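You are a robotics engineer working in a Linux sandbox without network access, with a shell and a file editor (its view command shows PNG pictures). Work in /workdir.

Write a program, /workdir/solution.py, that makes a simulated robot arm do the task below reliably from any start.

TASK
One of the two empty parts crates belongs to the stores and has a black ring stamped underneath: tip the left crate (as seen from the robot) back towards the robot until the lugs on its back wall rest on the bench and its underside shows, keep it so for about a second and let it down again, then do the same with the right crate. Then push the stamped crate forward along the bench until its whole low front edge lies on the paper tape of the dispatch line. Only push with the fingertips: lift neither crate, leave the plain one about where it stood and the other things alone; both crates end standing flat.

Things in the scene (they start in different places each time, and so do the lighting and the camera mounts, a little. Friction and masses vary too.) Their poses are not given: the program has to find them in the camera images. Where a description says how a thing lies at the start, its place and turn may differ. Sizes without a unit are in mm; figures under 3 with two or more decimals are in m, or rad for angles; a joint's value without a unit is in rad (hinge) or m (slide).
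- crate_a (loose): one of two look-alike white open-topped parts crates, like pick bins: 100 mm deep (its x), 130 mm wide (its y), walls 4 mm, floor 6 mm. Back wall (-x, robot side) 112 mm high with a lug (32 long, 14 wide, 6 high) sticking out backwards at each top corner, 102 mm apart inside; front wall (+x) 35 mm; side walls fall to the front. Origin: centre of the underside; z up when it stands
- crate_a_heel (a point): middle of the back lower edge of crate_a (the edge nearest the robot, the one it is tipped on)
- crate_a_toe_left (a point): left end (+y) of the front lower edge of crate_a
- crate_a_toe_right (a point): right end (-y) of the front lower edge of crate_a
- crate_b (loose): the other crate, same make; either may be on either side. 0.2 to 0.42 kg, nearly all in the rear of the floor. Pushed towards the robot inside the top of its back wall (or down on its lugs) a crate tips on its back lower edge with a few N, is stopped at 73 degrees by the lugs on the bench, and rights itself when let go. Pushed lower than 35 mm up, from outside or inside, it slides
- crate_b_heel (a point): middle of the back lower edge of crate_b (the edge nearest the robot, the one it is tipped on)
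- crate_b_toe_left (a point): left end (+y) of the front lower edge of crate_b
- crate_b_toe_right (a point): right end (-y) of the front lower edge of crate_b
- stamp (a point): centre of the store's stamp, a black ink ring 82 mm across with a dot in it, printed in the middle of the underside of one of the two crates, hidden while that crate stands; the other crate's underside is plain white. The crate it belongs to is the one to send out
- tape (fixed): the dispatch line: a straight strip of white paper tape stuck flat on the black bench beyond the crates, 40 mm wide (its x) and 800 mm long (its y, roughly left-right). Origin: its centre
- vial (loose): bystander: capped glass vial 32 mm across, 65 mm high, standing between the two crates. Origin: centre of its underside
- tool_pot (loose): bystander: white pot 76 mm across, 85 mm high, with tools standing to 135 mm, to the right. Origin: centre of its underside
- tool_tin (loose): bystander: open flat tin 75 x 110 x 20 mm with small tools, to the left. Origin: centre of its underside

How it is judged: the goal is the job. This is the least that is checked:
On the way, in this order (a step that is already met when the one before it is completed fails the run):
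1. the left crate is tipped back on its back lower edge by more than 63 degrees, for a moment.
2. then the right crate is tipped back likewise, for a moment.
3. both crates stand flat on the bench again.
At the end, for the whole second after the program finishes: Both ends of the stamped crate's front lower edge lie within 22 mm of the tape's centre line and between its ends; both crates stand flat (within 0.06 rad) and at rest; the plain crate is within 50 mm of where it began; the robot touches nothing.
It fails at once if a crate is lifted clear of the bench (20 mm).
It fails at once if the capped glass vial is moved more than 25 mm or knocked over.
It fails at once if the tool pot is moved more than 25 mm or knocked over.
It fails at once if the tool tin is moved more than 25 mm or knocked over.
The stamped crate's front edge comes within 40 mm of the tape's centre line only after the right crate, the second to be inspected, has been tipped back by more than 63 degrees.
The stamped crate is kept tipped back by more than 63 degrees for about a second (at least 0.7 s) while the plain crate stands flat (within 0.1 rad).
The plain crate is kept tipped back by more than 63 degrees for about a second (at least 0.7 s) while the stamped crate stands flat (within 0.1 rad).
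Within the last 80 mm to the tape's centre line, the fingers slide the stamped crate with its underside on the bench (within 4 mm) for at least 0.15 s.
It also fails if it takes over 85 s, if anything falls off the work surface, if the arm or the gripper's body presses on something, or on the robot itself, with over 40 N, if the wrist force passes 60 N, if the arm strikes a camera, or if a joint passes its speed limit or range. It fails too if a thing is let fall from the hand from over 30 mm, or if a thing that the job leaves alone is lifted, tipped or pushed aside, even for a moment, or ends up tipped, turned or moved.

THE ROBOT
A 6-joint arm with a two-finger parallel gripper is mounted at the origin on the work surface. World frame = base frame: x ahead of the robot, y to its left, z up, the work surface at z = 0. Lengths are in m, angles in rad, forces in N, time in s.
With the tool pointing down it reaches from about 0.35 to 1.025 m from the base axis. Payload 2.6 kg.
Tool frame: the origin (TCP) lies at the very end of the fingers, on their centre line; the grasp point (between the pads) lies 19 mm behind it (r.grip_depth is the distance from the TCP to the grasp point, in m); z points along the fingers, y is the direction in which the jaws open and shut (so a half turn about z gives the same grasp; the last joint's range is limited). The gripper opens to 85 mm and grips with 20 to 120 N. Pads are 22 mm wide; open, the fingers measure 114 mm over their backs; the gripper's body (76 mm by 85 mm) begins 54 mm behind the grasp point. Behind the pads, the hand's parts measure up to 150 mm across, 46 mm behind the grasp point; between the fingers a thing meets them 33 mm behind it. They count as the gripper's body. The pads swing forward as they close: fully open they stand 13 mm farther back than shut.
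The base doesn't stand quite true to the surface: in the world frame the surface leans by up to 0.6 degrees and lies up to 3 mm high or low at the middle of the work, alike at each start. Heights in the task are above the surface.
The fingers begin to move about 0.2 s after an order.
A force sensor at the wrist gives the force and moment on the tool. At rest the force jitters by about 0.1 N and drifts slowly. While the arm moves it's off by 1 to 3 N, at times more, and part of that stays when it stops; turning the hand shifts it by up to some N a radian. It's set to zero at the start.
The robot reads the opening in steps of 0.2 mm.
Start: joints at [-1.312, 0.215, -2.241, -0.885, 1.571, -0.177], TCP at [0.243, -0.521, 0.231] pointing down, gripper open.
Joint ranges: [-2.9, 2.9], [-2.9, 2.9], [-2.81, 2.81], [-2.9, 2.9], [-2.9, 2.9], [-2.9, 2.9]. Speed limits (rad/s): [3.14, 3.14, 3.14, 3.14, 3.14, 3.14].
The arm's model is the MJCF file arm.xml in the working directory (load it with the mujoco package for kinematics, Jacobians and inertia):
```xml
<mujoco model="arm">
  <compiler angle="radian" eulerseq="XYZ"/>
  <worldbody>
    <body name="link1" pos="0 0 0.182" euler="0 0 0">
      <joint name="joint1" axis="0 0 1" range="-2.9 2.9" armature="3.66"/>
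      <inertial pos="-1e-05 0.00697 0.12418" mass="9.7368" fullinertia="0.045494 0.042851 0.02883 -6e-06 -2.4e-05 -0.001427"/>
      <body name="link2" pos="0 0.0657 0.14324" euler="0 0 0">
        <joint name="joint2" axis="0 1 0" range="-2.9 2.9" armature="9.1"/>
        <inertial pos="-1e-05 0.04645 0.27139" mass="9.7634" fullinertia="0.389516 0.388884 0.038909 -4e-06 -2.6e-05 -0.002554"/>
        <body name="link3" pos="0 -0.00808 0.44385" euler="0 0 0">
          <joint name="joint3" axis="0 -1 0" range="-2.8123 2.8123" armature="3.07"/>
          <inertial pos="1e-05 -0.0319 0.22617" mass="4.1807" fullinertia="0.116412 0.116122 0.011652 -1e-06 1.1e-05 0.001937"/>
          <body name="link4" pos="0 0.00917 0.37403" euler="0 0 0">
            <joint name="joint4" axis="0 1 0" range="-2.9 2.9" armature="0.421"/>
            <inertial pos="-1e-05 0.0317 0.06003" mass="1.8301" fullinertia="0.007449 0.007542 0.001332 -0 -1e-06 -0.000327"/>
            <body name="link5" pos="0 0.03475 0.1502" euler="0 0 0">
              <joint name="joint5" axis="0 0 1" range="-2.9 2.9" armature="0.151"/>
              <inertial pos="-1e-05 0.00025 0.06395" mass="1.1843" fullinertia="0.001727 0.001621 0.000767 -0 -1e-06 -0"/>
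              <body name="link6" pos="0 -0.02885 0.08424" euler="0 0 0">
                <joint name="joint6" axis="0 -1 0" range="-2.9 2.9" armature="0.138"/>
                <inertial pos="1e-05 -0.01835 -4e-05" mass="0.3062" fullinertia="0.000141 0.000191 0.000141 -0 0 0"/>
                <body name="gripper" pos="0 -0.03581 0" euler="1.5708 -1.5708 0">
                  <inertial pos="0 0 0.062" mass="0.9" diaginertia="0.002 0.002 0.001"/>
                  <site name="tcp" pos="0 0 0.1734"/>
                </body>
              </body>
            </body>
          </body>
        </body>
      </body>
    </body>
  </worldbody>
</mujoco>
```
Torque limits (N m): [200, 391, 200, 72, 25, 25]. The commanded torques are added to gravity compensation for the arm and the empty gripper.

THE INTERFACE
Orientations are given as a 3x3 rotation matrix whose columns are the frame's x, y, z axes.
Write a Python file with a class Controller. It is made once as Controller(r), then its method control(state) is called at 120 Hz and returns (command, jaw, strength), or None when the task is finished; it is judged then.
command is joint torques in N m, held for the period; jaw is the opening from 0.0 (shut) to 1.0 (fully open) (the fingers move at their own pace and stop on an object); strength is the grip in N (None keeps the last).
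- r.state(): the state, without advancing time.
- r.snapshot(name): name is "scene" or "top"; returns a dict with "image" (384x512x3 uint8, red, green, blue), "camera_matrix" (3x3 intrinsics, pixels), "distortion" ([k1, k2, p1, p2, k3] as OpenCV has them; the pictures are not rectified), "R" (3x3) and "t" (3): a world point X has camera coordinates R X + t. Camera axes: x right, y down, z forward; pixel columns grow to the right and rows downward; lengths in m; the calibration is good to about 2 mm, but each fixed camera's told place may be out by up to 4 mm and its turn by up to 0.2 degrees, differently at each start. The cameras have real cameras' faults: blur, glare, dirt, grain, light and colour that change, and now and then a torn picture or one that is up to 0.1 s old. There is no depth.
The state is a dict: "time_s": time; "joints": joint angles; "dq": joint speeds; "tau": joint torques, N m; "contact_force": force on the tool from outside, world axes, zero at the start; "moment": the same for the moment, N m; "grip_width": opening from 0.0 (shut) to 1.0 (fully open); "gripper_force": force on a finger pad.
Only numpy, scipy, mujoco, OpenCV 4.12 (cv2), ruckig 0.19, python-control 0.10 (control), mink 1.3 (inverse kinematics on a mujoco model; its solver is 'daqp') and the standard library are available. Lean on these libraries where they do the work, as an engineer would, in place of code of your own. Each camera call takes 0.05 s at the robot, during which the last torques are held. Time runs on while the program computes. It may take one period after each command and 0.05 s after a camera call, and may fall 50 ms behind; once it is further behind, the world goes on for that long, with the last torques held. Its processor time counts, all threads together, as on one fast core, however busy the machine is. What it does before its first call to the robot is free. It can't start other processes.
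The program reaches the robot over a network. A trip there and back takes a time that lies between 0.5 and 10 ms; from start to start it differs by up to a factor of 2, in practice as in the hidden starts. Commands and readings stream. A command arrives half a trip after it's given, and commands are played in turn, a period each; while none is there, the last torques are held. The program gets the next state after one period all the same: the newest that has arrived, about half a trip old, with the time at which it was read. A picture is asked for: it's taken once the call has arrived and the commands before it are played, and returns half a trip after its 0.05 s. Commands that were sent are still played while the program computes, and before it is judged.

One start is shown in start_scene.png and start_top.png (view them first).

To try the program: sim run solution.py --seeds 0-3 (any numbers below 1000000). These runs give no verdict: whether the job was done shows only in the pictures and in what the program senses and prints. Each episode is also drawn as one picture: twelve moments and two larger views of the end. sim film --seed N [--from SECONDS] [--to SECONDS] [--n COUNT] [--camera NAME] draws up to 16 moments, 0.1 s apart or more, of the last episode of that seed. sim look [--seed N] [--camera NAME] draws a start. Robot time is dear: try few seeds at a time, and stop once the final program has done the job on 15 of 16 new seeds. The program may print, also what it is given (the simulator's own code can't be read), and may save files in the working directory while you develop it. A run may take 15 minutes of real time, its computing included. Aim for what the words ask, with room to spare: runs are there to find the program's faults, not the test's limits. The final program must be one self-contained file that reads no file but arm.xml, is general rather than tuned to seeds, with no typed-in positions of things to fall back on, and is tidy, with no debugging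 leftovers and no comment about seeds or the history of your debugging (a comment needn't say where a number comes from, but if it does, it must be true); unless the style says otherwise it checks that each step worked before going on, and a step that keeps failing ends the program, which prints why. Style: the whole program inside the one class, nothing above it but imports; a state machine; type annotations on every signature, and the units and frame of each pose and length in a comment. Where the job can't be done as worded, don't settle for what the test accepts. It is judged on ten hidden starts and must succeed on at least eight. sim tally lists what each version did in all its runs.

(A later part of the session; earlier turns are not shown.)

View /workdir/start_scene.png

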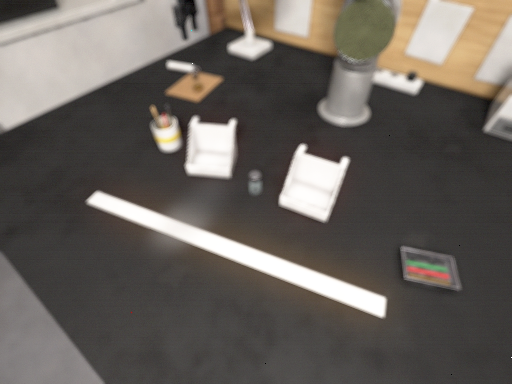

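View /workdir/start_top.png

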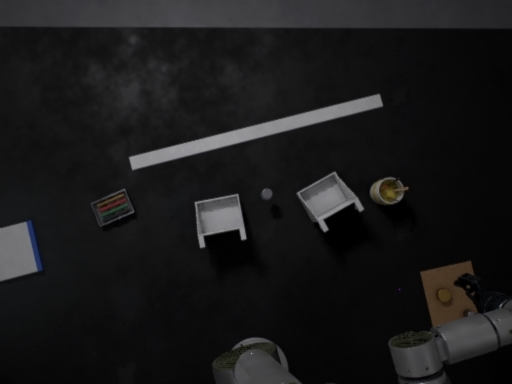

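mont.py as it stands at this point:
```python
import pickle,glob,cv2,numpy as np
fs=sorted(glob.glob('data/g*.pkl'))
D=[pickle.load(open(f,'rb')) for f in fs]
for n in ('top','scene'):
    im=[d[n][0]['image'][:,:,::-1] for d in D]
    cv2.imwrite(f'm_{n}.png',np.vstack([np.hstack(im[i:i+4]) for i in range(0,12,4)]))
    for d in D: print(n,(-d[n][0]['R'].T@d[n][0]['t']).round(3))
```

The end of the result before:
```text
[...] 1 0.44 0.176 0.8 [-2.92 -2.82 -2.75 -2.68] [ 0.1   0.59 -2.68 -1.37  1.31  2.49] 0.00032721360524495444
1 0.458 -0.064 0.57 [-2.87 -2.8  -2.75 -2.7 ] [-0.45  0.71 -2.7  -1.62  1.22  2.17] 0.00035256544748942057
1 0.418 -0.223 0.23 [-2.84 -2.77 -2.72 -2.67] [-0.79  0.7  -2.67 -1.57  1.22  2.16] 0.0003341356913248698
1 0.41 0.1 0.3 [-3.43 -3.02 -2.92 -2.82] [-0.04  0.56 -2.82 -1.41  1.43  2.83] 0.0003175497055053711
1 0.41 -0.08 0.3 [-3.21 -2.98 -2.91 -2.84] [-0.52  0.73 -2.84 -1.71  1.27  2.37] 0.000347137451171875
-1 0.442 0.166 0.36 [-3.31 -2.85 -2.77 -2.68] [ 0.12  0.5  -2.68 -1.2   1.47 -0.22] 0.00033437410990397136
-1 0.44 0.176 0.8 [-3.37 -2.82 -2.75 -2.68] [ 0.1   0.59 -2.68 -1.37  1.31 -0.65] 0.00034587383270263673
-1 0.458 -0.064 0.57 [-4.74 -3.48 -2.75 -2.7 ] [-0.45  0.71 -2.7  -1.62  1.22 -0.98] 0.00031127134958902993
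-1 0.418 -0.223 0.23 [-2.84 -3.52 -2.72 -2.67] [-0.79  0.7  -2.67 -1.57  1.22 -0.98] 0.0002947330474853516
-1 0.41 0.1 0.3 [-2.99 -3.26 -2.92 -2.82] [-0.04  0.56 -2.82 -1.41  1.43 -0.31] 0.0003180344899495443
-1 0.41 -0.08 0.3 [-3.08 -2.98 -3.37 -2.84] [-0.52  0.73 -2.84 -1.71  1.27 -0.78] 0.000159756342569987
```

```bash
cd /workdir; cat > solution.py <<'E'
from collections.abc import Callable, Generator, Sequence
from itertools import product
from typing import Any

import cv2
import mink
import mujoco
import numpy as np
import ruckig
from scipy.interpolate import CubicSpline
from scipy.optimize import least_squares
from scipy.spatial.transform import Rotation


class Controller:
    """Tips two crates to look underneath, then pushes the stamped one onto the tape.

    Lengths are in m, angles in rad, forces in N and times in s throughout.
    A pose is (x, y, yaw) on the bench in the world frame. A hand pose is
    (x, y, z, yaw, lean) of the TCP in the world frame: the jaws open across the
    heading `yaw`, and `lean` tilts the wrist from upright towards that heading.
    The crate frame has its origin at the centre of the underside, x to the low
    front wall and z up. The tape frame has its origin at the tape's centre and x
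    across it, away from the robot.

    Each state is a generator that yields once a control period and returns the
    name of the next state:
    survey -> choose -> (make_room | tip | dispatch) -> look -> choose ... -> done.
    """

    Step = Generator[None, None, Any]
    View = dict[str, Any]

    class Failure(Exception):
        """A fault that ends the program."""

    PERIOD = 1 / 120  # s
    TIME_LIMIT = 72.0  # s, no new move of a crate is begun after this
    TRIES = {"survey": 3, "look": 3, "make_room": 3, "tip": 3, "dispatch": 5}

    # Crate, in m in the crate frame.
    HALF_DEPTH, HALF_WIDTH, WALL = 0.050, 0.065, 0.004
    BACK_HEIGHT, FRONT_HEIGHT, LUG_END = 0.112, 0.035, -0.082
    BODY = np.array([[x, y, z] for y in (-0.065, 0.065) for x, z in
                     ((-0.05, 0), (0.05, 0), (0.05, 0.035), (-0.043, 0.112), (-0.05, 0.112))])
    LUG = np.array(list(product((-0.082, -0.05), (0.051, 0.065), (0.106, 0.112))))
    CRATE = (BODY, LUG, LUG * [1, -1, 1])  # convex parts
    TOES = np.array([[0.05, 0.065, 0.0], [0.05, -0.065, 0.0]])
    REST_ANGLE = np.radians(73.0)  # rad, tipped onto the lugs
    RING_RADIUS = 0.041  # m, outside of the stamp

    # The other things, in m in their own frames.
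    TAPE_HALF = (0.020, 0.400)
    TAPE = (np.array(list(product((-0.02, 0.02), (-0.4, 0.4), (0.0,)))),)
    VIAL_RADIUS, VIAL_HEIGHT = 0.016, 0.065
    POT_RADIUS, POT_HEIGHT = 0.038, 0.085
    TIN_HALF, TIN_HEIGHT = (0.0375, 0.055), 0.020

    # Vision: the part of the bench that is searched (x from, x to, y from, y to) and
    # the search grid's pitch, in m in the world frame.
    AREA, CELL = (0.24, 0.90, -0.60, 0.60), 0.003
    MIN_SCORE = {"tape": 0.45, "left": 0.33, "right": 0.33, "vial": 0.35, "pot": 0.2, "tin": 0.25}
    CAMERA_WEIGHT = {"top": 1.0, "scene": 0.4}

    # Hand.
    HALF_PAD = 0.011  # m
    TIP_JAW, PUSH_JAW = 0.45, 0.60  # share of the full opening
    TIP_SETBACK, PUSH_SETBACK = 0.002, 0.004  # m the fingertips stand behind the TCP at these
    HOVER = 0.190  # m, TCP height above the bench that clears everything on it
    PUSH_HEIGHT = 0.019  # m, fingertip height above the bench
    STANDOFF = 0.015  # m between fingertips and wall while going up or down
    LEANS = np.radians([10.0, 15.0, 20.0, 24.0])  # rad, more lean reaches nearer the base
    ELBOW_LIMIT = 2.77  # rad
    BUMP_FORCE, REST_FORCE = 15.0, 5.0  # N

    # Plan-view boxes (x from, x to, half width) in m in the crate frame that must stay
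    # free: first of low things, then of those tall enough to meet the lugs and the hand.
    FORWARD_BOX = np.array([[-0.050, 0.050, 0.065], [-0.082, 0.073, 0.068]])
    REVERSE_BOX = np.array([[-0.050, 0.087, 0.065], [-0.082, 0.114, 0.068]])
    TIPPING_BOX = np.array([[-0.167, -0.050, 0.065], [-0.185, -0.050, 0.068]])
    MIN_GAP, GOOD_GAP = 0.008, 0.030  # m
    RADII = (0.085, 0.130, 0.220)  # m, turns of the heel that two fingertips can hold
    ON_TAPE = 0.012  # m from the centre line, for both toes
    PLAIN_DRIFT = 0.040  # m, most that a crate is moved before it has been inspected

    # Servo gains per unit inertia: 1/s^2, 1/s, 1/s^3.
    KP = np.array([300.0, 300.0, 300.0, 400.0, 500.0, 500.0])
    KD = np.array([26.0, 26.0, 26.0, 28.0, 30.0, 30.0])
    KI = 4.0 * KP
    MAX_TORQUE = np.array([120.0, 200.0, 120.0, 45.0, 15.0, 15.0])  # N m

    def __init__(self, r: Any) -> None:
        self.r = r
        self.model = mujoco.MjModel.from_xml_path("arm.xml")
        self.data = mujoco.MjData(self.model)
        self.config = mink.Configuration(self.model)
        self.task = mink.FrameTask("tcp", "site", 1.0, 0.3, lm_damping=1e-3)
        # World x and y in m of each cell of the search grid.
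        self.grid = np.meshgrid(np.arange(*self.AREA[:2], self.CELL),
                                np.arange(*self.AREA[2:], self.CELL), indexing="ij")
        self.poses: dict[str, np.ndarray] = {}
        self.first_poses: dict[str, np.ndarray] = {}
        self.shift = {"top": np.zeros(3), "scene": np.zeros(3)}  # m, world frame
        self.stamp_scores: dict[str, float] = {}
        self.side = "left"
        self.tries: dict[tuple[str, str], int] = {}

        self.sensed = r.state()
        self.home = np.array(self.sensed["joints"])
        self.q_ref, self.dq_ref, self.ddq_ref = self.home.copy(), np.zeros(6), np.zeros(6)
        self.error_sum = np.zeros(6)
        self.pressing = False
        self.force = np.zeros(3)  # N, world axes, smoothed
        self.jaw = self.TIP_JAW

        self.states = {"survey": self.survey, "look": self.look, "choose": self.choose,
                       "make_room": self.make_room, "tip": self.tip, "dispatch": self.dispatch}
        self.running = self.survey()

    def control(self, state: dict[str, Any]) -> tuple[np.ndarray, float, float] | None:
        """Advances the state machine by one period."""
        self.sensed = state
        self.force += 0.25 * (np.asarray(state["contact_force"]) - self.force)
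        try:
            next(self.running)
        except StopIteration as finished:
            if finished.value == "done":
                return None
            self.running = self.states[finished.value]()
        except self.Failure as failure:
            self.say(f"stopped: {failure}")
            return None
        return self.servo(), self.jaw, 20.0

    def say(self, text: str) -> None:
        print(f"[{self.sensed['time_s']:5.1f} s] {text}")

    def count_try(self, state: str, complaint: str) -> None:
        """Ends the program once a state has used up its tries on the present crate."""
        key = (state, self.side)
        self.tries[key] = self.tries.get(key, 0) + 1
        if self.tries[key] > self.TRIES[state]:
            raise self.Failure(f"{complaint} in {self.TRIES[state]} tries")

    # ------------------------------------------------------------------ states

    def survey(self) -> Step:
        """Finds everything on the bench and brings the two cameras into agreement."""
        self.count_try("survey", "could not find everything on the bench")
        yield from self.wait(0.3)
        views = yield from self.take_views(5)
        found = self.find_things(views)
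        unsure = [name for name, (_, score) in found.items() if score < self.MIN_SCORE[name]]
        if unsure:
            self.say(f"not seen clearly: {', '.join(unsure)}")
            return "survey"
        self.poses = {name: pose for name, (pose, _) in found.items()}
        shapes = {"tape": self.TAPE, "left": self.CRATE, "right": self.CRATE}
        gaps = []
        for name, parts in shapes.items():
            top, scene = (self.fit([view], parts, self.poses[name])[0] for view in views)
            gaps.append(scene[:2] - top[:2])
        half_gap = np.append(np.median(gaps, axis=0) / 2, 0.0)
        self.shift = {"top": half_gap, "scene": -half_gap}
        for name, parts in shapes.items():
            self.poses[name] = self.fit(views, parts, self.poses[name])[0]
        self.first_poses = dict(self.poses)
        self.say("found " + ", ".join(f"{n} {p.round(3)}" for n, p in self.poses.items()))
        return "choose"

    def look(self) -> Step:
        """Clears the view, checks that the crate just moved stands flat and finds its pose."""
        self.count_try("look", f"could not see the {self.side} crate standing flat")
        yield from self.move_joints(self.home)
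        yield from self.wait(0.15)
        views = yield from self.take_views(3)
        expected = self.poses[self.side]
        scores = self.search(views, self.crate_outline(), expected[2] + np.arange(-0.63, 0.64, 0.07))
        pose, score = self.peak(scores, self.distance_map(expected) < 0.08)
        pose, matched = self.fit(views, self.CRATE, pose)
        if score < self.MIN_SCORE[self.side] or matched < 0.5:
            return "look"
        self.tries[("look", self.side)] = 0
        self.poses[self.side] = pose
        off = self.relative(expected, pose)
        self.say(f"{self.side} crate stands flat, ({off[0] * 1e3:.0f}, {off[1] * 1e3:.0f}) mm and "
                 f"{np.degrees(off[2]):.1f} deg from where it was expected")
        return "choose"

    def choose(self) -> Step:
        """Picks the next job from what is known so far."""
        yield
        unseen = [side for side in ("left", "right") if side not in self.stamp_scores]
        if unseen:
            self.side = unseen[0]
            can_tip = self.tipping_lean(self.poses[self.side], self.MIN_GAP) is not None
            job = "tip" if can_tip else "make_room"
        else:
            plain, self.side = sorted(self.stamp_scores, key=self.stamp_scores.get)
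            toes = self.place(self.relative(self.poses["tape"], self.poses[self.side]), self.TOES)
            if (np.abs(toes[:, :2]) < [self.ON_TAPE, self.TAPE_HALF[1] - 0.008]).all():
                self.say(f"done: the {self.side} crate's toes are {(toes[:, 0] * 1e3).round()} mm "
                         "from the tape's centre line")
                return "done"
            job = "dispatch"
        if self.sensed["time_s"] > self.TIME_LIMIT:
            raise self.Failure(f"no time left for '{job}' on the {self.side} crate")
        return job

    def make_room(self) -> Step:
        """Nudges a crate that cannot be tipped where it stands."""
        self.count_try("make_room", f"could not make room to tip the {self.side} crate")
        yield from self.push(self.plan_room())
        return "look"

    def tip(self) -> Step:
        """Tips the crate onto its lugs, photographs the underside and lets it down."""
        self.count_try("tip", f"could not tip the {self.side} crate onto its lugs")
        pose = self.poses[self.side]
        lean = self.tipping_lean(pose, self.MIN_GAP)
        near, beyond = self.REST_ANGLE - np.radians(10.0), self.REST_ANGLE + np.radians(10.0)

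        def arc(start: float, end: float) -> list[np.ndarray]:
            return [self.hook(pose, angle, lean) for angle in np.linspace(start, end, 12)]

        entry = self.ahead(self.hook(pose, 0.0, lean), self.STANDOFF)
        self.jaw = self.TIP_JAW
        if (yield from self.enter(entry)):
            swing = [entry] + arc(0.0, near)
            if (yield from self.follow(swing, 0.07, self.BUMP_FORCE)) == 1.0:
                yield from self.wait(0.15)
                self.pressing = True
                share = yield from self.follow(arc(near, beyond), 0.02, self.REST_FORCE)
                angle = near + share * (beyond - near)
                if share < 1.0:
                    view = (yield from self.take_views(4, ["scene"], 0.25))[0]
                    self.stamp_scores[self.side] = self.stamp_score(view, pose)
                    self.say(f"{self.side} crate rested on its lugs at {np.degrees(angle):.0f} deg, "
                             f"stamp score {self.stamp_scores[self.side]:.2f}")
                else:
                    self.say("the lugs were not felt to land")
                self.pressing = False
                yield from self.follow(arc(angle, 0.0) + [entry], 0.06)
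            else:
                self.say("the crate met something on its way back")
                yield from self.follow(arc(self.progress * near, 0.0) + [entry], 0.06)
        yield from self.leave()
        return "look"

    def dispatch(self) -> Step:
        """Pushes the stamped crate along the next leg of its way to the tape."""
        self.count_try("dispatch", "could not get the stamped crate onto the tape")
        yield from self.push(self.plan_dispatch())
        return "look"

    # ------------------------------------------------------------ hand motions

    def hook(self, pose: np.ndarray, angle: float, lean: float) -> np.ndarray:
        """Hand pose with the fingertips inside the top of the back wall, tipped by `angle`.

        The fingertips creep up the wall so that the leaning hand clears the rising front.
        """
        up_wall = 0.088 + 0.010 * min(angle / self.REST_ANGLE, 1.0) ** 2  # m from the heel
        off_wall = self.WALL + self.HALF_PAD * abs(np.cos(angle + lean))  # m from the heel
        x = off_wall * np.cos(angle) - up_wall * np.sin(angle) - self.TIP_SETBACK * np.sin(lean)
        z = off_wall * np.sin(angle) + up_wall * np.cos(angle) - self.TIP_SETBACK * np.cos(lean)
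        return np.r_[self.place(pose, np.array([x - self.HALF_DEPTH, 0.0, z])), pose[2], lean]

    @staticmethod
    def ahead(hand: np.ndarray, distance: float) -> np.ndarray:
        """The hand pose `distance` m further along its heading."""
        return hand + distance * np.array([np.cos(hand[3]), np.sin(hand[3]), 0.0, 0.0, 0.0])

    def push(self, leg: np.ndarray) -> Step:
        """Slides the crate through the poses `leg` by its front wall.

        The fingertips go inside the wall to drive it forward and outside to drive it back.
        """
        forward = self.relative(leg[0], leg[1])[0] > 0
        # Where the TCP rides, in m in the crate frame.
        x = self.HALF_DEPTH + (-self.WALL - self.HALF_PAD if forward else self.HALF_PAD)
        point = np.array([x, 0.0, self.PUSH_HEIGHT - self.PUSH_SETBACK])
        path = [np.r_[self.place(pose, point), pose[2], 0.0] for pose in leg]
        clear = -self.STANDOFF if forward else self.STANDOFF
        entry = self.ahead(path[0], clear)
        self.jaw = self.PUSH_JAW
        if (yield from self.enter(entry)):
            yield from self.follow([entry, path[0]], 0.04)
            share = yield from self.follow(path, 0.06, self.BUMP_FORCE)
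            if share < 1.0:
                self.say("the crate met something while sliding")
            self.poses[self.side] = leg[round(share * (len(leg) - 1))]
            yield from self.wait(0.15)
            yield from self.follow([self.hand, self.ahead(self.hand, 0.6 * clear)], 0.06)
        yield from self.leave()

    def enter(self, hand: np.ndarray) -> Step:
        """Comes straight down to the hand pose; returns whether the way was free."""
        above = np.r_[hand[:2], self.HOVER, hand[3:]]
        yield from self.move_joints(self.inverse_kinematics(above))
        yield from self.wait(0.1)
        free = (yield from self.follow([above, hand], 0.12, self.BUMP_FORCE)) == 1.0
        if not free:
            self.say("the hand met something on its way down")
        return free

    def leave(self) -> Step:
        """Goes straight up until clear of everything."""
        yield from self.follow([self.hand, np.r_[self.hand[:2], self.HOVER + 0.005, self.hand[3:]]], 0.2)

    # ------------------------------------------------------------- arm control

    def servo(self) -> np.ndarray:
        """Computed-torque tracking of the joint reference, in N m."""
        q, dq = np.asarray(self.sensed["joints"]), np.asarray(self.sensed["dq"])
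        error = self.q_ref - q
        if not self.pressing:
            self.error_sum = np.clip(self.error_sum + error * self.PERIOD, -0.01, 0.01)
        self.data.qpos[:], self.data.qvel[:] = q, 0.0
        mujoco.mj_forward(self.model, self.data)
        gravity = self.data.qfrc_bias.copy()
        self.data.qvel[:] = self.dq_ref
        self.data.qacc[:] = (self.ddq_ref + self.KP * error + self.KD * (self.dq_ref - dq)
                             + self.KI * self.error_sum)
        mujoco.mj_inverse(self.model, self.data)
        return np.clip(self.data.qfrc_inverse - gravity, -self.MAX_TORQUE, self.MAX_TORQUE)

    def inverse_kinematics(self, hand: np.ndarray, seed: np.ndarray | None = None) -> np.ndarray:
        """Joint angles for a hand pose, on the same branch as the start unless seeded."""
        turn = Rotation.from_euler("ZYX", [hand[3], hand[4], np.pi]).as_matrix()
        self.task.set_target(mink.SE3.from_rotation_and_translation(mink.SO3.from_matrix(turn), hand[:3]))
        if seed is None:
            bearing = np.arctan2(hand[1], hand[0])
            seed = np.r_[bearing, self.home[1:5], bearing - hand[3]]
        self.config.update(seed)
        for _ in range(25):
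            step = mink.solve_ik(self.config, [self.task], 1.0, "daqp", 1e-6, limits=[])
            self.config.integrate_inplace(step / max(1.0, np.abs(step).max() / 0.3), 1.0)
            if np.abs(step).max() < 2e-3:
                break
        return self.config.q

    def wait(self, seconds: float) -> Step:
        for _ in range(round(seconds / self.PERIOD)):
            yield

    def profile(self, length: float, speed: float, accel: float) -> Generator[np.ndarray, None, None]:
        """(position, speed, acceleration) of a jerk-limited run over `length`, a period apart."""
        request = ruckig.InputParameter(1)
        request.target_position = [length]
        request.max_velocity, request.max_acceleration, request.max_jerk = [speed], [accel], [6 * accel]
        trajectory = ruckig.Trajectory(1)
        ruckig.Ruckig(1).calculate(request, trajectory)
        for time in np.arange(0.0, trajectory.duration + self.PERIOD, self.PERIOD):
            yield np.ravel(trajectory.at_time(min(time, trajectory.duration)))

    def move_joints(self, goal: np.ndarray) -> Step:
        """Moves along a straight line in joint space."""
        start, length = self.q_ref, max(np.abs(goal - self.q_ref).max(), 1e-6)
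        direction = (goal - start) / length
        for s, ds, dds in self.profile(length, 1.5, 3.5):
            self.q_ref, self.dq_ref, self.ddq_ref = start + direction * s, direction * ds, direction * dds
            yield

    def follow(self, hands: Sequence[np.ndarray], speed: float, max_force: float = np.inf) -> Step:
        """Moves the TCP through hand poses at `speed` m/s; returns the share of the way covered.

        It stops early when the wrist force changes by more than `max_force`.
        """
        hands = np.array(hands)
        marks = np.r_[0.0, np.cumsum(np.linalg.norm(np.diff(hands[:, :3], axis=0), axis=1) + 1e-6)]

        def hand_at(s: float) -> np.ndarray:
            return np.array([np.interp(s, marks, column) for column in hands.T])

        knots = np.linspace(0.0, marks[-1], int(marks[-1] / 0.012) + 3)
        joints = [self.q_ref]
        for count, knot in enumerate(knots[1:], 1):
            joints.append(self.inverse_kinematics(hand_at(knot), joints[-1]))
            if count % 4 == 0:
                yield
        if np.abs(np.array(joints)).max() > self.ELBOW_LIMIT + 0.025:
            raise self.Failure("the path is out of the arm's reach")
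        spline = CubicSpline(knots, joints)
        unloaded = self.force.copy()
        share = 1.0
        for s, ds, dds in self.profile(marks[-1], speed, 0.5):
            self.hand = hand_at(s)
            self.q_ref, self.dq_ref = spline(s), spline(s, 1) * ds
            self.ddq_ref = spline(s, 1) * dds + spline(s, 2) * ds ** 2
            yield
            if np.linalg.norm(self.force - unloaded) > max_force:
                share = min(s / marks[-1], 0.999)
                break
        self.dq_ref, self.ddq_ref = np.zeros(6), np.zeros(6)
        self.progress = share
        return share

    # ---------------------------------------------------------------- planning

    @staticmethod
    def place(pose: np.ndarray, points: np.ndarray) -> np.ndarray:
        """3-D points given in the frame of `pose`, in the frame that `pose` is given in."""
        c, s = np.cos(pose[2]), np.sin(pose[2])
        return points @ np.array([[c, s, 0.0], [-s, c, 0.0], [0.0, 0.0, 1.0]]) + [pose[0], pose[1], 0.0]

    @staticmethod
    def relative(frame: np.ndarray, poses: np.ndarray) -> np.ndarray:
        """World poses in the frame of the pose `frame`."""
        c, s = np.cos(frame[2]), np.sin(frame[2])
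        return (poses - frame) @ np.array([[c, -s, 0.0], [s, c, 0.0], [0.0, 0.0, 1.0]])

    def drive(self, poses: np.ndarray, length: np.ndarray, turn: np.ndarray, steps: int) -> np.ndarray:
        """Crate poses [path, step] as each heel runs `length` m on an arc that turns by `turn`."""
        share = np.arange(1, steps + 1) / steps
        x, y, yaw = (column[:, None] for column in poses.T)
        length, turn = length[:, None] * share, turn[:, None] * share
        chord = length * np.sinc(turn / (2 * np.pi))
        return np.stack([
            x + chord * np.cos(yaw + turn / 2) + self.HALF_DEPTH * (np.cos(yaw + turn) - np.cos(yaw)),
            y + chord * np.sin(yaw + turn / 2) + self.HALF_DEPTH * (np.sin(yaw + turn) - np.sin(yaw)),
            yaw + turn], axis=-1)

    def obstacles(self) -> np.ndarray:
        """Discs (world x, world y, radius, 1 if tall) that cover what the present crate must miss."""
        other = self.poses["right" if self.side == "left" else "left"]
        discs = [[*self.poses["vial"][:2], self.VIAL_RADIUS, 0], [*self.poses["pot"][:2], self.POT_RADIUS, 1]]
        for pose, xs, ys, tall in (
                (self.poses["tin"], np.linspace(-1, 1, 3) * self.TIN_HALF[0], np.linspace(-1, 1, 4) * self.TIN_HALF[1], 0),
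                (other, np.linspace(self.LUG_END, self.HALF_DEPTH, 4), np.linspace(-1, 1, 4) * self.HALF_WIDTH, 1)):
            rim = [[x, y, 0.0] for x, y in product(xs, ys) if x in xs[[0, -1]] or y in ys[[0, -1]]]
            discs += [[x, y, 0.0, tall] for x, y, _ in self.place(pose, np.array(rim))]
        return np.array(discs)

    def gap(self, poses: np.ndarray, box: np.ndarray) -> np.ndarray:
        """Least distance in m between `box` at each crate pose and the obstacles."""
        x, y, yaw = np.moveaxis(poses.astype(np.float32), -1, 0)
        c, s = np.cos(yaw), np.sin(yaw)
        least = np.full(x.shape, np.inf, np.float32)
        for disc_x, disc_y, radius, tall in self.obstacles().tolist():
            back, front, half_width = box[int(tall)].tolist()
            dx, dy = disc_x - x, disc_y - y
            along = np.abs(dx * c + dy * s - (back + front) / 2) - (front - back) / 2
            across = np.abs(dy * c - dx * s) - half_width
            outside = np.hypot(np.maximum(along, 0), np.maximum(across, 0))
            least = np.minimum(least, outside + np.minimum(np.maximum(along, across), 0) - radius)
        return least

    def crowding(self, paths: np.ndarray, box: np.ndarray) -> np.ndarray:
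        """Cost in m of each path's closest pass; infinite if it comes too close to anything."""
        gaps = self.gap(paths, box)
        allowed = min(self.MIN_GAP, float(self.gap(self.poses[self.side], self.FORWARD_BOX)) - 0.001)
        squeeze = np.clip(1 - gaps / self.GOOD_GAP, 0, None) ** 2
        return np.where(gaps.min(axis=1) < allowed, np.inf, squeeze.max(axis=1) + squeeze.mean(axis=1))

    def tipping_lean(self, pose: np.ndarray, margin: float) -> float | None:
        """Least lean of the hand that tips a crate at `pose`, or None without room or reach."""
        if self.gap(pose, self.TIPPING_BOX) < margin:
            return None
        for lean in self.LEANS:
            elbow = abs(self.inverse_kinematics(self.hook(pose, self.REST_ANGLE, lean))[2])
            if elbow + margin < self.ELBOW_LIMIT - (0.0 if lean == self.LEANS[-1] else 0.04):
                return float(lean)
        return None

    def plan_room(self) -> np.ndarray:
        """Crate poses along the shortest nudge after which the crate can be tipped."""
        start = self.poses[self.side]
        bends = [0.0] + [sign / radius for radius in self.RADII for sign in (-1, 1)]
        length, bend = np.array(list(product(np.arange(0.008, 0.05, 0.004), bends))).T
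        length, bend = np.r_[length, -length], np.r_[bend, bend]
        paths = self.drive(np.tile(start, (len(length), 1)), length, length * bend, 8)
        drift = np.linalg.norm(paths[:, -1, :2] - self.first_poses[self.side][:2], axis=1)
        cost = drift + 0.02 * np.abs(length * bend) + np.where(
            length > 0, 0.02 * self.crowding(paths, self.FORWARD_BOX),
            0.02 * self.crowding(paths, self.REVERSE_BOX) + 0.005)
        for margin in (2.2 * self.MIN_GAP, 1.4 * self.MIN_GAP):
            for index in np.argsort(cost):
                if (np.isfinite(cost[index]) and drift[index] < self.PLAIN_DRIFT
                        and self.tipping_lean(paths[index, -1], margin) is not None):
                    return np.vstack([start, paths[index]])
        raise self.Failure(f"there is no room to tip the {self.side} crate")

    def forward_route(self, start: np.ndarray) -> tuple[float, np.ndarray]:
        """Cost and crate poses of the best turn, run, turn, run from `start` onto the tape."""
        tape = self.poses["tape"]
        heading = start[2] - tape[2]
        swing, run, radius, skew = np.array(list(product(
            np.r_[heading, np.radians(np.arange(-75, 76, 5))], (0, 0.015, 0.03, 0.05, 0.08, 0.12, 0.17),
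            self.RADII, np.radians([-4.0, 0.0, 4.0])))).T
        turns = swing - heading, skew - swing
        first = self.drive(np.tile(start, (len(run), 1)), radius * np.abs(turns[0]), turns[0], 10)
        second = self.drive(first[:, -1], run, 0 * run, 6)
        third = self.drive(second[:, -1], radius * np.abs(turns[1]), turns[1], 10)
        rest = -self.relative(tape, third[:, -1])[:, 0] / np.cos(skew) - self.HALF_DEPTH
        last = self.drive(third[:, -1], np.maximum(rest, 0), 0 * run, 8)
        paths = np.concatenate([first, second, third, last], axis=1)
        turned = np.abs(turns[0]) + np.abs(turns[1])
        miss = np.maximum(-rest, 0) + self.HALF_WIDTH * np.abs(skew)  # m, the worse toe
        to_end = self.TAPE_HALF[1] - self.HALF_WIDTH - np.abs(self.relative(tape, last[:, -1])[:, 1])
        cost = (radius * turned + run + np.maximum(rest, 0) + turned * (0.03 + 0.004 / radius)
                + 20 * miss + 8 * np.maximum(self.GOOD_GAP - to_end, 0))
        usable = np.flatnonzero((miss < 0.75 * self.ON_TAPE) & (to_end > 0.014))
        if not len(usable):
            return np.inf, paths[0]
        cost = cost[usable] + 0.5 * self.crowding(paths[usable], self.FORWARD_BOX)
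        return float(cost.min()), np.vstack([start, paths[usable[cost.argmin()]]])

    def plan_dispatch(self) -> np.ndarray:
        """Crate poses of the next leg to the tape; it backs up first if there is no way ahead."""
        start = self.poses[self.side]
        cost, route = self.forward_route(start)
        if not np.isfinite(cost):
            length, bend = np.array(list(product((-0.025, -0.05, -0.08, -0.11), (-1, 0, 1)))).T
            paths = self.drive(np.tile(start, (len(length), 1)), length, length * bend / self.RADII[0], 10)
            costs = 0.5 * self.crowding(paths, self.REVERSE_BOX) - length
            for index in np.flatnonzero(np.isfinite(costs)):
                costs[index] += self.forward_route(paths[index, -1])[0]
            if not np.isfinite(costs.min()):
                raise self.Failure("there is no free way to the tape")
            return np.vstack([start, paths[costs.argmin()]])
        return route[np.r_[True, np.abs(np.diff(route, axis=0)).sum(axis=1) > 1e-6]]

    # ------------------------------------------------------------------ vision

    def take_views(self, count: int, cameras: Sequence[str] = ("top", "scene"), pause: float = 0.04) -> Step:
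        """Returns a view per camera: the median of `count` pictures, bench about 0, white about 1."""
        shots: dict[str, list[dict[str, Any]]] = {name: [] for name in cameras}
        for _, name in product(range(count), cameras):
            yield from self.wait(pause)
            shots[name].append(self.r.snapshot(name))
        views = []
        for name in cameras:
            yield
            greys = [cv2.cvtColor(shot["image"], cv2.COLOR_RGB2GRAY).astype(np.float32) for shot in shots[name]]
            grey = np.median([grey / max(grey.mean(), 1.0) for grey in greys], axis=0)
            dark, white = np.percentile(grey[::3, ::3], [30, 99]).tolist()
            views.append({**shots[name][-1], "name": name, "grey": (grey - dark) / max(white - dark, 1e-3),
                          "dark": dark / max(white - dark, 1e-3), "edges": {}})
        return views

    def project(self, view: View, points: np.ndarray) -> np.ndarray:
        """Pixels of world points; these lenses have only radial distortion."""
        camera = (points - self.shift[view["name"]]) @ view["R"].T + view["t"]
        rays = camera[..., :2] / camera[..., 2:]
        r2, (k1, k2, _, _, k3) = (rays ** 2).sum(axis=-1, keepdims=True), view["distortion"]
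        matrix = view["camera_matrix"]
        return rays * (1 + r2 * (k1 + r2 * (k2 + r2 * k3))) * np.diag(matrix)[:2] + matrix[:2, 2]

    @staticmethod
    def sample(image: np.ndarray, pixels: np.ndarray) -> np.ndarray:
        return cv2.remap(image, pixels.astype(np.float32), None, cv2.INTER_LINEAR,
                         borderMode=cv2.BORDER_REPLICATE)

    def edge_map(self, view: View, height: float) -> np.ndarray:
        """Light-to-dark edge directions on the search grid, for edges `height` m above the bench."""
        if height not in view["edges"]:
            points = np.dstack([*self.grid, np.full_like(self.grid[0], height)])
            plan = cv2.GaussianBlur(self.sample(view["grey"], self.project(view, points)), (0, 0), 1.0)
            slope = np.array(np.gradient(plan))
            view["edges"][height] = -slope / (np.hypot(*slope) + 0.04)
        return view["edges"][height]

    @staticmethod
    def edge(start: Sequence[float], end: Sequence[float], height: float, count: int) -> np.ndarray:
        """Outline rows (x, y, z in m in the thing's frame, outward normal) along an anticlockwise edge."""
        span = np.subtract(end, start)
        normal = np.array([span[1], -span[0]]) / np.linalg.norm(span)
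        return np.array([[*(start + span * (i + 0.5) / count), height, *normal] for i in range(count)])

    def rectangle(self, half: Sequence[float], height: float, counts: Sequence[int]) -> np.ndarray:
        x, y = half
        rows = np.vstack([self.edge((x, y), (-x, y), height, counts[0]),
                          self.edge((x, -y), (x, y), height, counts[1])])
        return np.vstack([rows, rows * [-1, -1, 1, -1, -1]])

    @staticmethod
    def circle(radius: float, height: float) -> np.ndarray:
        angles = np.linspace(0, 2 * np.pi, 20, endpoint=False)
        normals = np.c_[np.cos(angles), np.sin(angles)]
        return np.c_[radius * normals, np.full(20, height), normals]

    def crate_outline(self) -> np.ndarray:
        x, y, top, lug_y = self.HALF_DEPTH, self.HALF_WIDTH, self.BACK_HEIGHT, self.LUG[0, 1]
        half = np.vstack([
            self.edge((x, 0), (x, y), self.FRONT_HEIGHT, 2), self.edge((x, 0), (x, y), 0.0, 2),
            self.edge((x, y), (-x, y), 0.0, 3), self.edge((-x, lug_y), (-x, 0), top, 3),
            self.edge((-x, y), (self.LUG_END, y), top, 2), self.edge((self.LUG_END, lug_y), (-x, lug_y), top, 2),
            self.edge((self.LUG_END, y), (self.LUG_END, lug_y), top, 1),
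            [[0.045, y, self.FRONT_HEIGHT, 0, 1], [0.01, y, 0.065, 0, 1], [-0.015, y, 0.085, 0, 1]]])
        return np.vstack([half, half * [1, -1, 1, 1, -1]])

    def search(self, views: list[View], outline: np.ndarray, yaws: Sequence[float]) -> np.ndarray:
        """For each grid cell, the best match of the outline to the edges (1 at most) and its yaw."""
        rows, columns = self.grid[0].shape
        pad = int(np.hypot(outline[:, 0], outline[:, 1]).max() / self.CELL) + 2
        maps = {height: np.pad(sum(self.edge_map(view, height) for view in views), ((0, 0), (pad, pad), (pad, pad)))
                for height in set(outline[:, 2])}
        best = np.full((2, rows, columns), -1.0, np.float32)
        for yaw in yaws:
            turn = np.array([0.0, 0.0, yaw])
            cells = np.round(self.place(turn, outline[:, :3])[:, :2] / self.CELL).astype(int) + pad
            normals = self.place(turn, np.pad(outline[:, 3:], ((0, 0), (0, 1)))).tolist()
            score = np.zeros((rows, columns), np.float32)
            for (i, j), normal, height in zip(cells, normals, outline[:, 2]):
                window = maps[height][:, i:i + rows, j:j + columns]
                score += normal[0] * window[0] + normal[1] * window[1]
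            score /= len(outline) * len(views)
            best[1][score > best[0]] = yaw
            best[0] = np.maximum(best[0], score)
        return best

    def peak(self, scores: np.ndarray, allowed: np.ndarray) -> tuple[np.ndarray, float]:
        """Pose and score of the best match among the allowed grid cells."""
        masked = np.where(allowed, scores[0], -1.0)
        cell = np.unravel_index(masked.argmax(), masked.shape)
        return np.array([self.grid[0][cell], self.grid[1][cell], scores[1][cell]]), float(masked[cell])

    def distance_map(self, pose: np.ndarray) -> np.ndarray:
        return np.hypot(self.grid[0] - pose[0], self.grid[1] - pose[1])

    def find_things(self, views: list[View]) -> dict[str, tuple[np.ndarray, float]]:
        """Rough pose and match score of everything on the bench."""
        x, y = self.grid
        scores = self.search(views, self.rectangle(self.TAPE_HALF, 0.0, (2, 16)), np.arange(-0.5, 0.6, 0.02))
        found = {"tape": self.peak(scores, x > 0)}
        tape = found["tape"][0]
        free = (x - tape[0]) * np.cos(tape[2]) + (y - tape[1]) * np.sin(tape[2]) < 0
        scores = self.search(views, self.crate_outline(), tape[2] + np.arange(-0.98, 0.99, 0.07))
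        crates = []
        for _ in range(2):
            crates.append(self.peak(scores, free))
            free &= self.distance_map(crates[-1][0]) > 0.08
        found["right"], found["left"] = sorted(crates, key=lambda crate: crate[0][1])
        right, left = found["right"][0][1], found["left"][0][1]
        pot = np.vstack([self.circle(self.POT_RADIUS, height) for height in (0.0, self.POT_HEIGHT)])
        for name, outline, yaws, region in (
                ("vial", self.circle(self.VIAL_RADIUS, self.VIAL_HEIGHT), [0.0], (y > right) & (y < left)),
                ("pot", pot, [0.0], y < right),
                ("tin", self.rectangle(self.TIN_HALF, self.TIN_HEIGHT, (5, 7)), np.arange(-1.55, 1.56, 0.1), y > left)):
            found[name] = self.peak(self.search(views, outline, yaws), free & region)
        return found

    def silhouette(self, view: View, parts: Sequence[np.ndarray], pose: np.ndarray) -> tuple[np.ndarray, np.ndarray]:
        """Points on a thing's silhouette (m, its own frame) and their outward normals in the picture."""
        pixels = [self.project(view, self.place(pose, part)).astype(np.float32) for part in parts]
        hulls = [cv2.convexHull(corners, returnPoints=False)[:, 0] for corners in pixels]
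        points, normals = [], []
        for index, (part, corners, hull) in enumerate(zip(parts, pixels, hulls)):
            others = [pixels[i][hulls[i]] for i in range(len(parts)) if i != index]
            for a, b in zip(hull, np.roll(hull, -1)):
                span = corners[b] - corners[a]
                normal = np.array([span[1], -span[0]]) / np.linalg.norm(span)
                count = int(np.linalg.norm(span) / 3)
                for share in (np.arange(count) + 0.5) / max(count, 1):
                    outside = (corners[a] + share * span + 2 * normal).tolist()
                    if all(cv2.pointPolygonTest(other, outside, True) < -1.5 for other in others):
                        points.append(part[a] + share * (part[b] - part[a]))
                        normals.append(normal)
        return np.array(points), np.array(normals)

    def fit(self, views: list[View], parts: Sequence[np.ndarray], pose: np.ndarray) -> tuple[np.ndarray, float]:
        """Refines a pose on the silhouette's edges; also returns the share of them that fit.

        Each view gets a free swelling in pixels, since blur makes white things look larger.
        """
        unknown = np.r_[pose, np.zeros(len(views))]
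        images = [cv2.GaussianBlur(view["grey"], (0, 0), 0.7) for view in views]
        for reach in (5.0, 3.0, 2.5):  # pixels
            offsets = np.arange(-reach - 0.5, reach + 0.51, 0.25)
            matches, total = [], 0
            for view, image in zip(views, images):
                points, normals = self.silhouette(view, parts, unknown[:3])
                pixels = self.project(view, self.place(unknown, points))
                scans = self.sample(image, pixels[:, None] + offsets[:, None] * normals[:, None])
                drop = scans[:, :-4] - scans[:, 4:]
                strength, at = drop.max(axis=1), drop.argmax(axis=1)
                good = (strength > 0.3 * np.percentile(strength, 75)) & (at > 0) & (at < drop.shape[1] - 1)
                weights = np.clip(drop - 0.7 * strength[:, None], 0, None) + 1e-9
                edges = pixels + normals * (weights @ offsets[2:-2] / weights.sum(axis=1))[:, None]
                matches.append((view, points[good], normals[good], edges[good]))
                total += len(points)

            def residuals(guess: np.ndarray) -> np.ndarray:
                return np.concatenate([
                    self.CAMERA_WEIGHT[view["name"]]
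                    * (((self.project(view, self.place(guess, points)) - edges) * normals).sum(axis=1) + swelling)
                    for (view, points, normals, edges), swelling in zip(matches, guess[3:])])

            result = least_squares(residuals, unknown, loss="cauchy", f_scale=0.5, max_nfev=12,
                                   x_scale=[0.003, 0.003, 0.05] + [1.0] * len(views))
            unknown = result.x
        return unknown[:3], float((np.abs(result.fun) < 1.0).sum() / total)

    def stamp_score(self, view: View, pose: np.ndarray) -> float:
        """How much darker the middle of a tipped crate's underside is than its corners."""
        c, s = np.cos(self.REST_ANGLE), np.sin(self.REST_ANGLE)
        u, v = np.meshgrid(np.linspace(-.04, .04, 17), np.linspace(-.055, .055, 23))
        pts = np.dstack([(u + .05) * c - .05, v, (u + .05) * s])
        im = self.sample(view["grey"], self.project(view, self.place(pose, pts))) + view["dark"]
        r = np.hypot(u, v)
        return float(1 - im[(r > .03) & (r < .041)].mean() / im[r > .05].mean())
E
cat > devtail.py <<'E'

import pickle, time as _t
_Base = Controller
class Controller(_Base):
    def __init__(s, r):
        s.log=[]; s.shots=[]; s.msgs=[]; s.stamps=[]
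        class R:
            def state(_): return r.state()
            def snapshot(_, n):
                d=r.snapshot(n); s.shots.append((s.sensed['time_s'],n,d)); return d
        super().__init__(R())
    def say(s,t): s.msgs.append(t); super().say(t)
    def stamp_score(s,view,pose):
        s.stamps.append((s.side,dict(view),pose.copy(),dict(s.shift))); return super().stamp_score(view,pose)
    def control(s, st):
        o=super().control(st)
        if o is None:
            tag='%.0f_%.0f'%tuple(s.first_poses['left'][:2]*1000) if s.first_poses else 'none'
            pickle.dump(dict(log=np.array(s.log),shots=s.shots,msgs=s.msgs,stamps=s.stamps,poses=s.poses,first=s.first_poses),open(f'data/r_{tag}.pkl','wb')); print('saved',tag)
        else: s.log.append(np.r_[st['time_s'],st['joints'],st['dq'],s.q_ref,s.dq_ref,o[0],st['contact_force'],st['grip_width'],s.error_sum])
        return o
E
cat > off.py <<'E'
import pickle,glob,time,numpy as np,importlib,solution
np.set_printoptions(precision=3,suppress=True,linewidth=160)
class R:
    def __init__(s,d): s.d=d; s.i=0
    def state(s): return dict(time_s=0,joints=np.array([-1.312,0.215,-2.241,-0.885,1.571,-0.177]),dq=np.zeros(6),contact_force=np.zeros(3))
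    def snapshot(s,n): s.i+=1; return s.d[n][(s.i//2)%len(s.d[n])]
def run(g):
    try:
        while 1: next(g)
    except StopIteration as e: return e.value
if __name__=='__main__':
  for f in sorted(glob.glob('data/g*.pkl')):
    c=solution.Controller(R(pickle.load(open(f,'rb')))); t=time.time(); c.say=lambda t:None
    print(run(c.survey()),round(time.time()-t,2),{k:round(v[1],2) for k,v in c.find_things(run(c.take_views(4))).items()},c.poses['pot'])
    for c.side in('left','right'):
        l=c.tipping_lean(c.poses[c.side],c.MIN_GAP); t=time.time()
        if l is None: print('   room',c.relative(c.poses[c.side],c.plan_room()[-1]),time.time()-t)
        p=c.plan_dispatch(); r=c.relative(c.poses['tape'],p)
        print('  ',c.side,l and round(np.degrees(l)),'tipgap',c.gap(c.poses[c.side],c.TIPPING_BOX).round(3),r[0],r[-1],'yaw',np.degrees([r[:,2].min(),r[:,2].max()]).round(),'gap',c.gap(p,c.FORWARD_BOX).min().round(3),round(time.time()-t,2))
E
python off.py
```

```text
choose 1.09 {'tape': 0.78, 'right': 0.66, 'left': 0.61, 'vial': 0.76, 'pot': 0.46, 'tin': 0.62} [ 0.555 -0.39   0.   ]
   left 10 tipgap 0.065 [-0.144  0.193  0.133] [-0.05   0.188  0.   ] yaw [0. 8.] gap 0.075 0.02
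   right 10 tipgap 0.057 [-0.257 -0.185  0.42 ] [-0.05  -0.186  0.   ] yaw [ 0. 24.] gap 0.055 0.02
choose 1.86 {'tape': 0.81, 'right': 0.64, 'left': 0.59, 'vial': 0.73, 'pot': 0.46, 'tin': 0.67} [ 0.519 -0.378  0.   ]
   left 10 tipgap 0.009 [-0.083  0.065  0.09 ] [-0.05   0.062  0.   ] yaw [0. 5.] gap 0.028 0.01
   right 10 tipgap 0.053 [-0.203 -0.101  0.421] [-0.05  -0.154  0.   ] yaw [-40.  24.] gap 0.006 0.02
choose 1.47 {'tape': 0.82, 'right': 0.62, 'left': 0.52, 'vial': 0.83, 'pot': 0.47, 'tin': 0.74} [ 0.573 -0.372  0.   ]
   left 10 tipgap 0.07 [-0.083  0.304  0.419] [-0.05   0.294  0.07 ] yaw [ 4. 24.] gap 0.035 0.01
   right 15 tipgap 0.148 [-0.325 -0.173  0.146] [-0.05  -0.178  0.   ] yaw [0. 8.] gap 0.052 0.03
choose 1.88 {'tape': 0.79, 'right': 0.63, 'left': 0.51, 'vial': 0.76, 'pot': 0.35, 'tin': 0.57} [ 0.504 -0.36   0.   ]
   left 10 tipgap 0.092 [-0.08   0.315  0.399] [-0.049  0.305  0.07 ] yaw [ 4. 23.] gap 0.043 0.01
Traceback (most recent call last):
  File "/workdir/off.py", line 17, in <module>
    if l is None: print('   room',c.relative(c.poses[c.side],c.plan_room()[-1]),time.time()-t)
                                                             ~~~~~~~~~~~^^
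  File "/workdir/solution.py", line 482, in plan_room
    raise self.Failure(f"there is no room to tip the {self.side} crate")
solution.Controller.Failure: there is no room to tip the right crate
```

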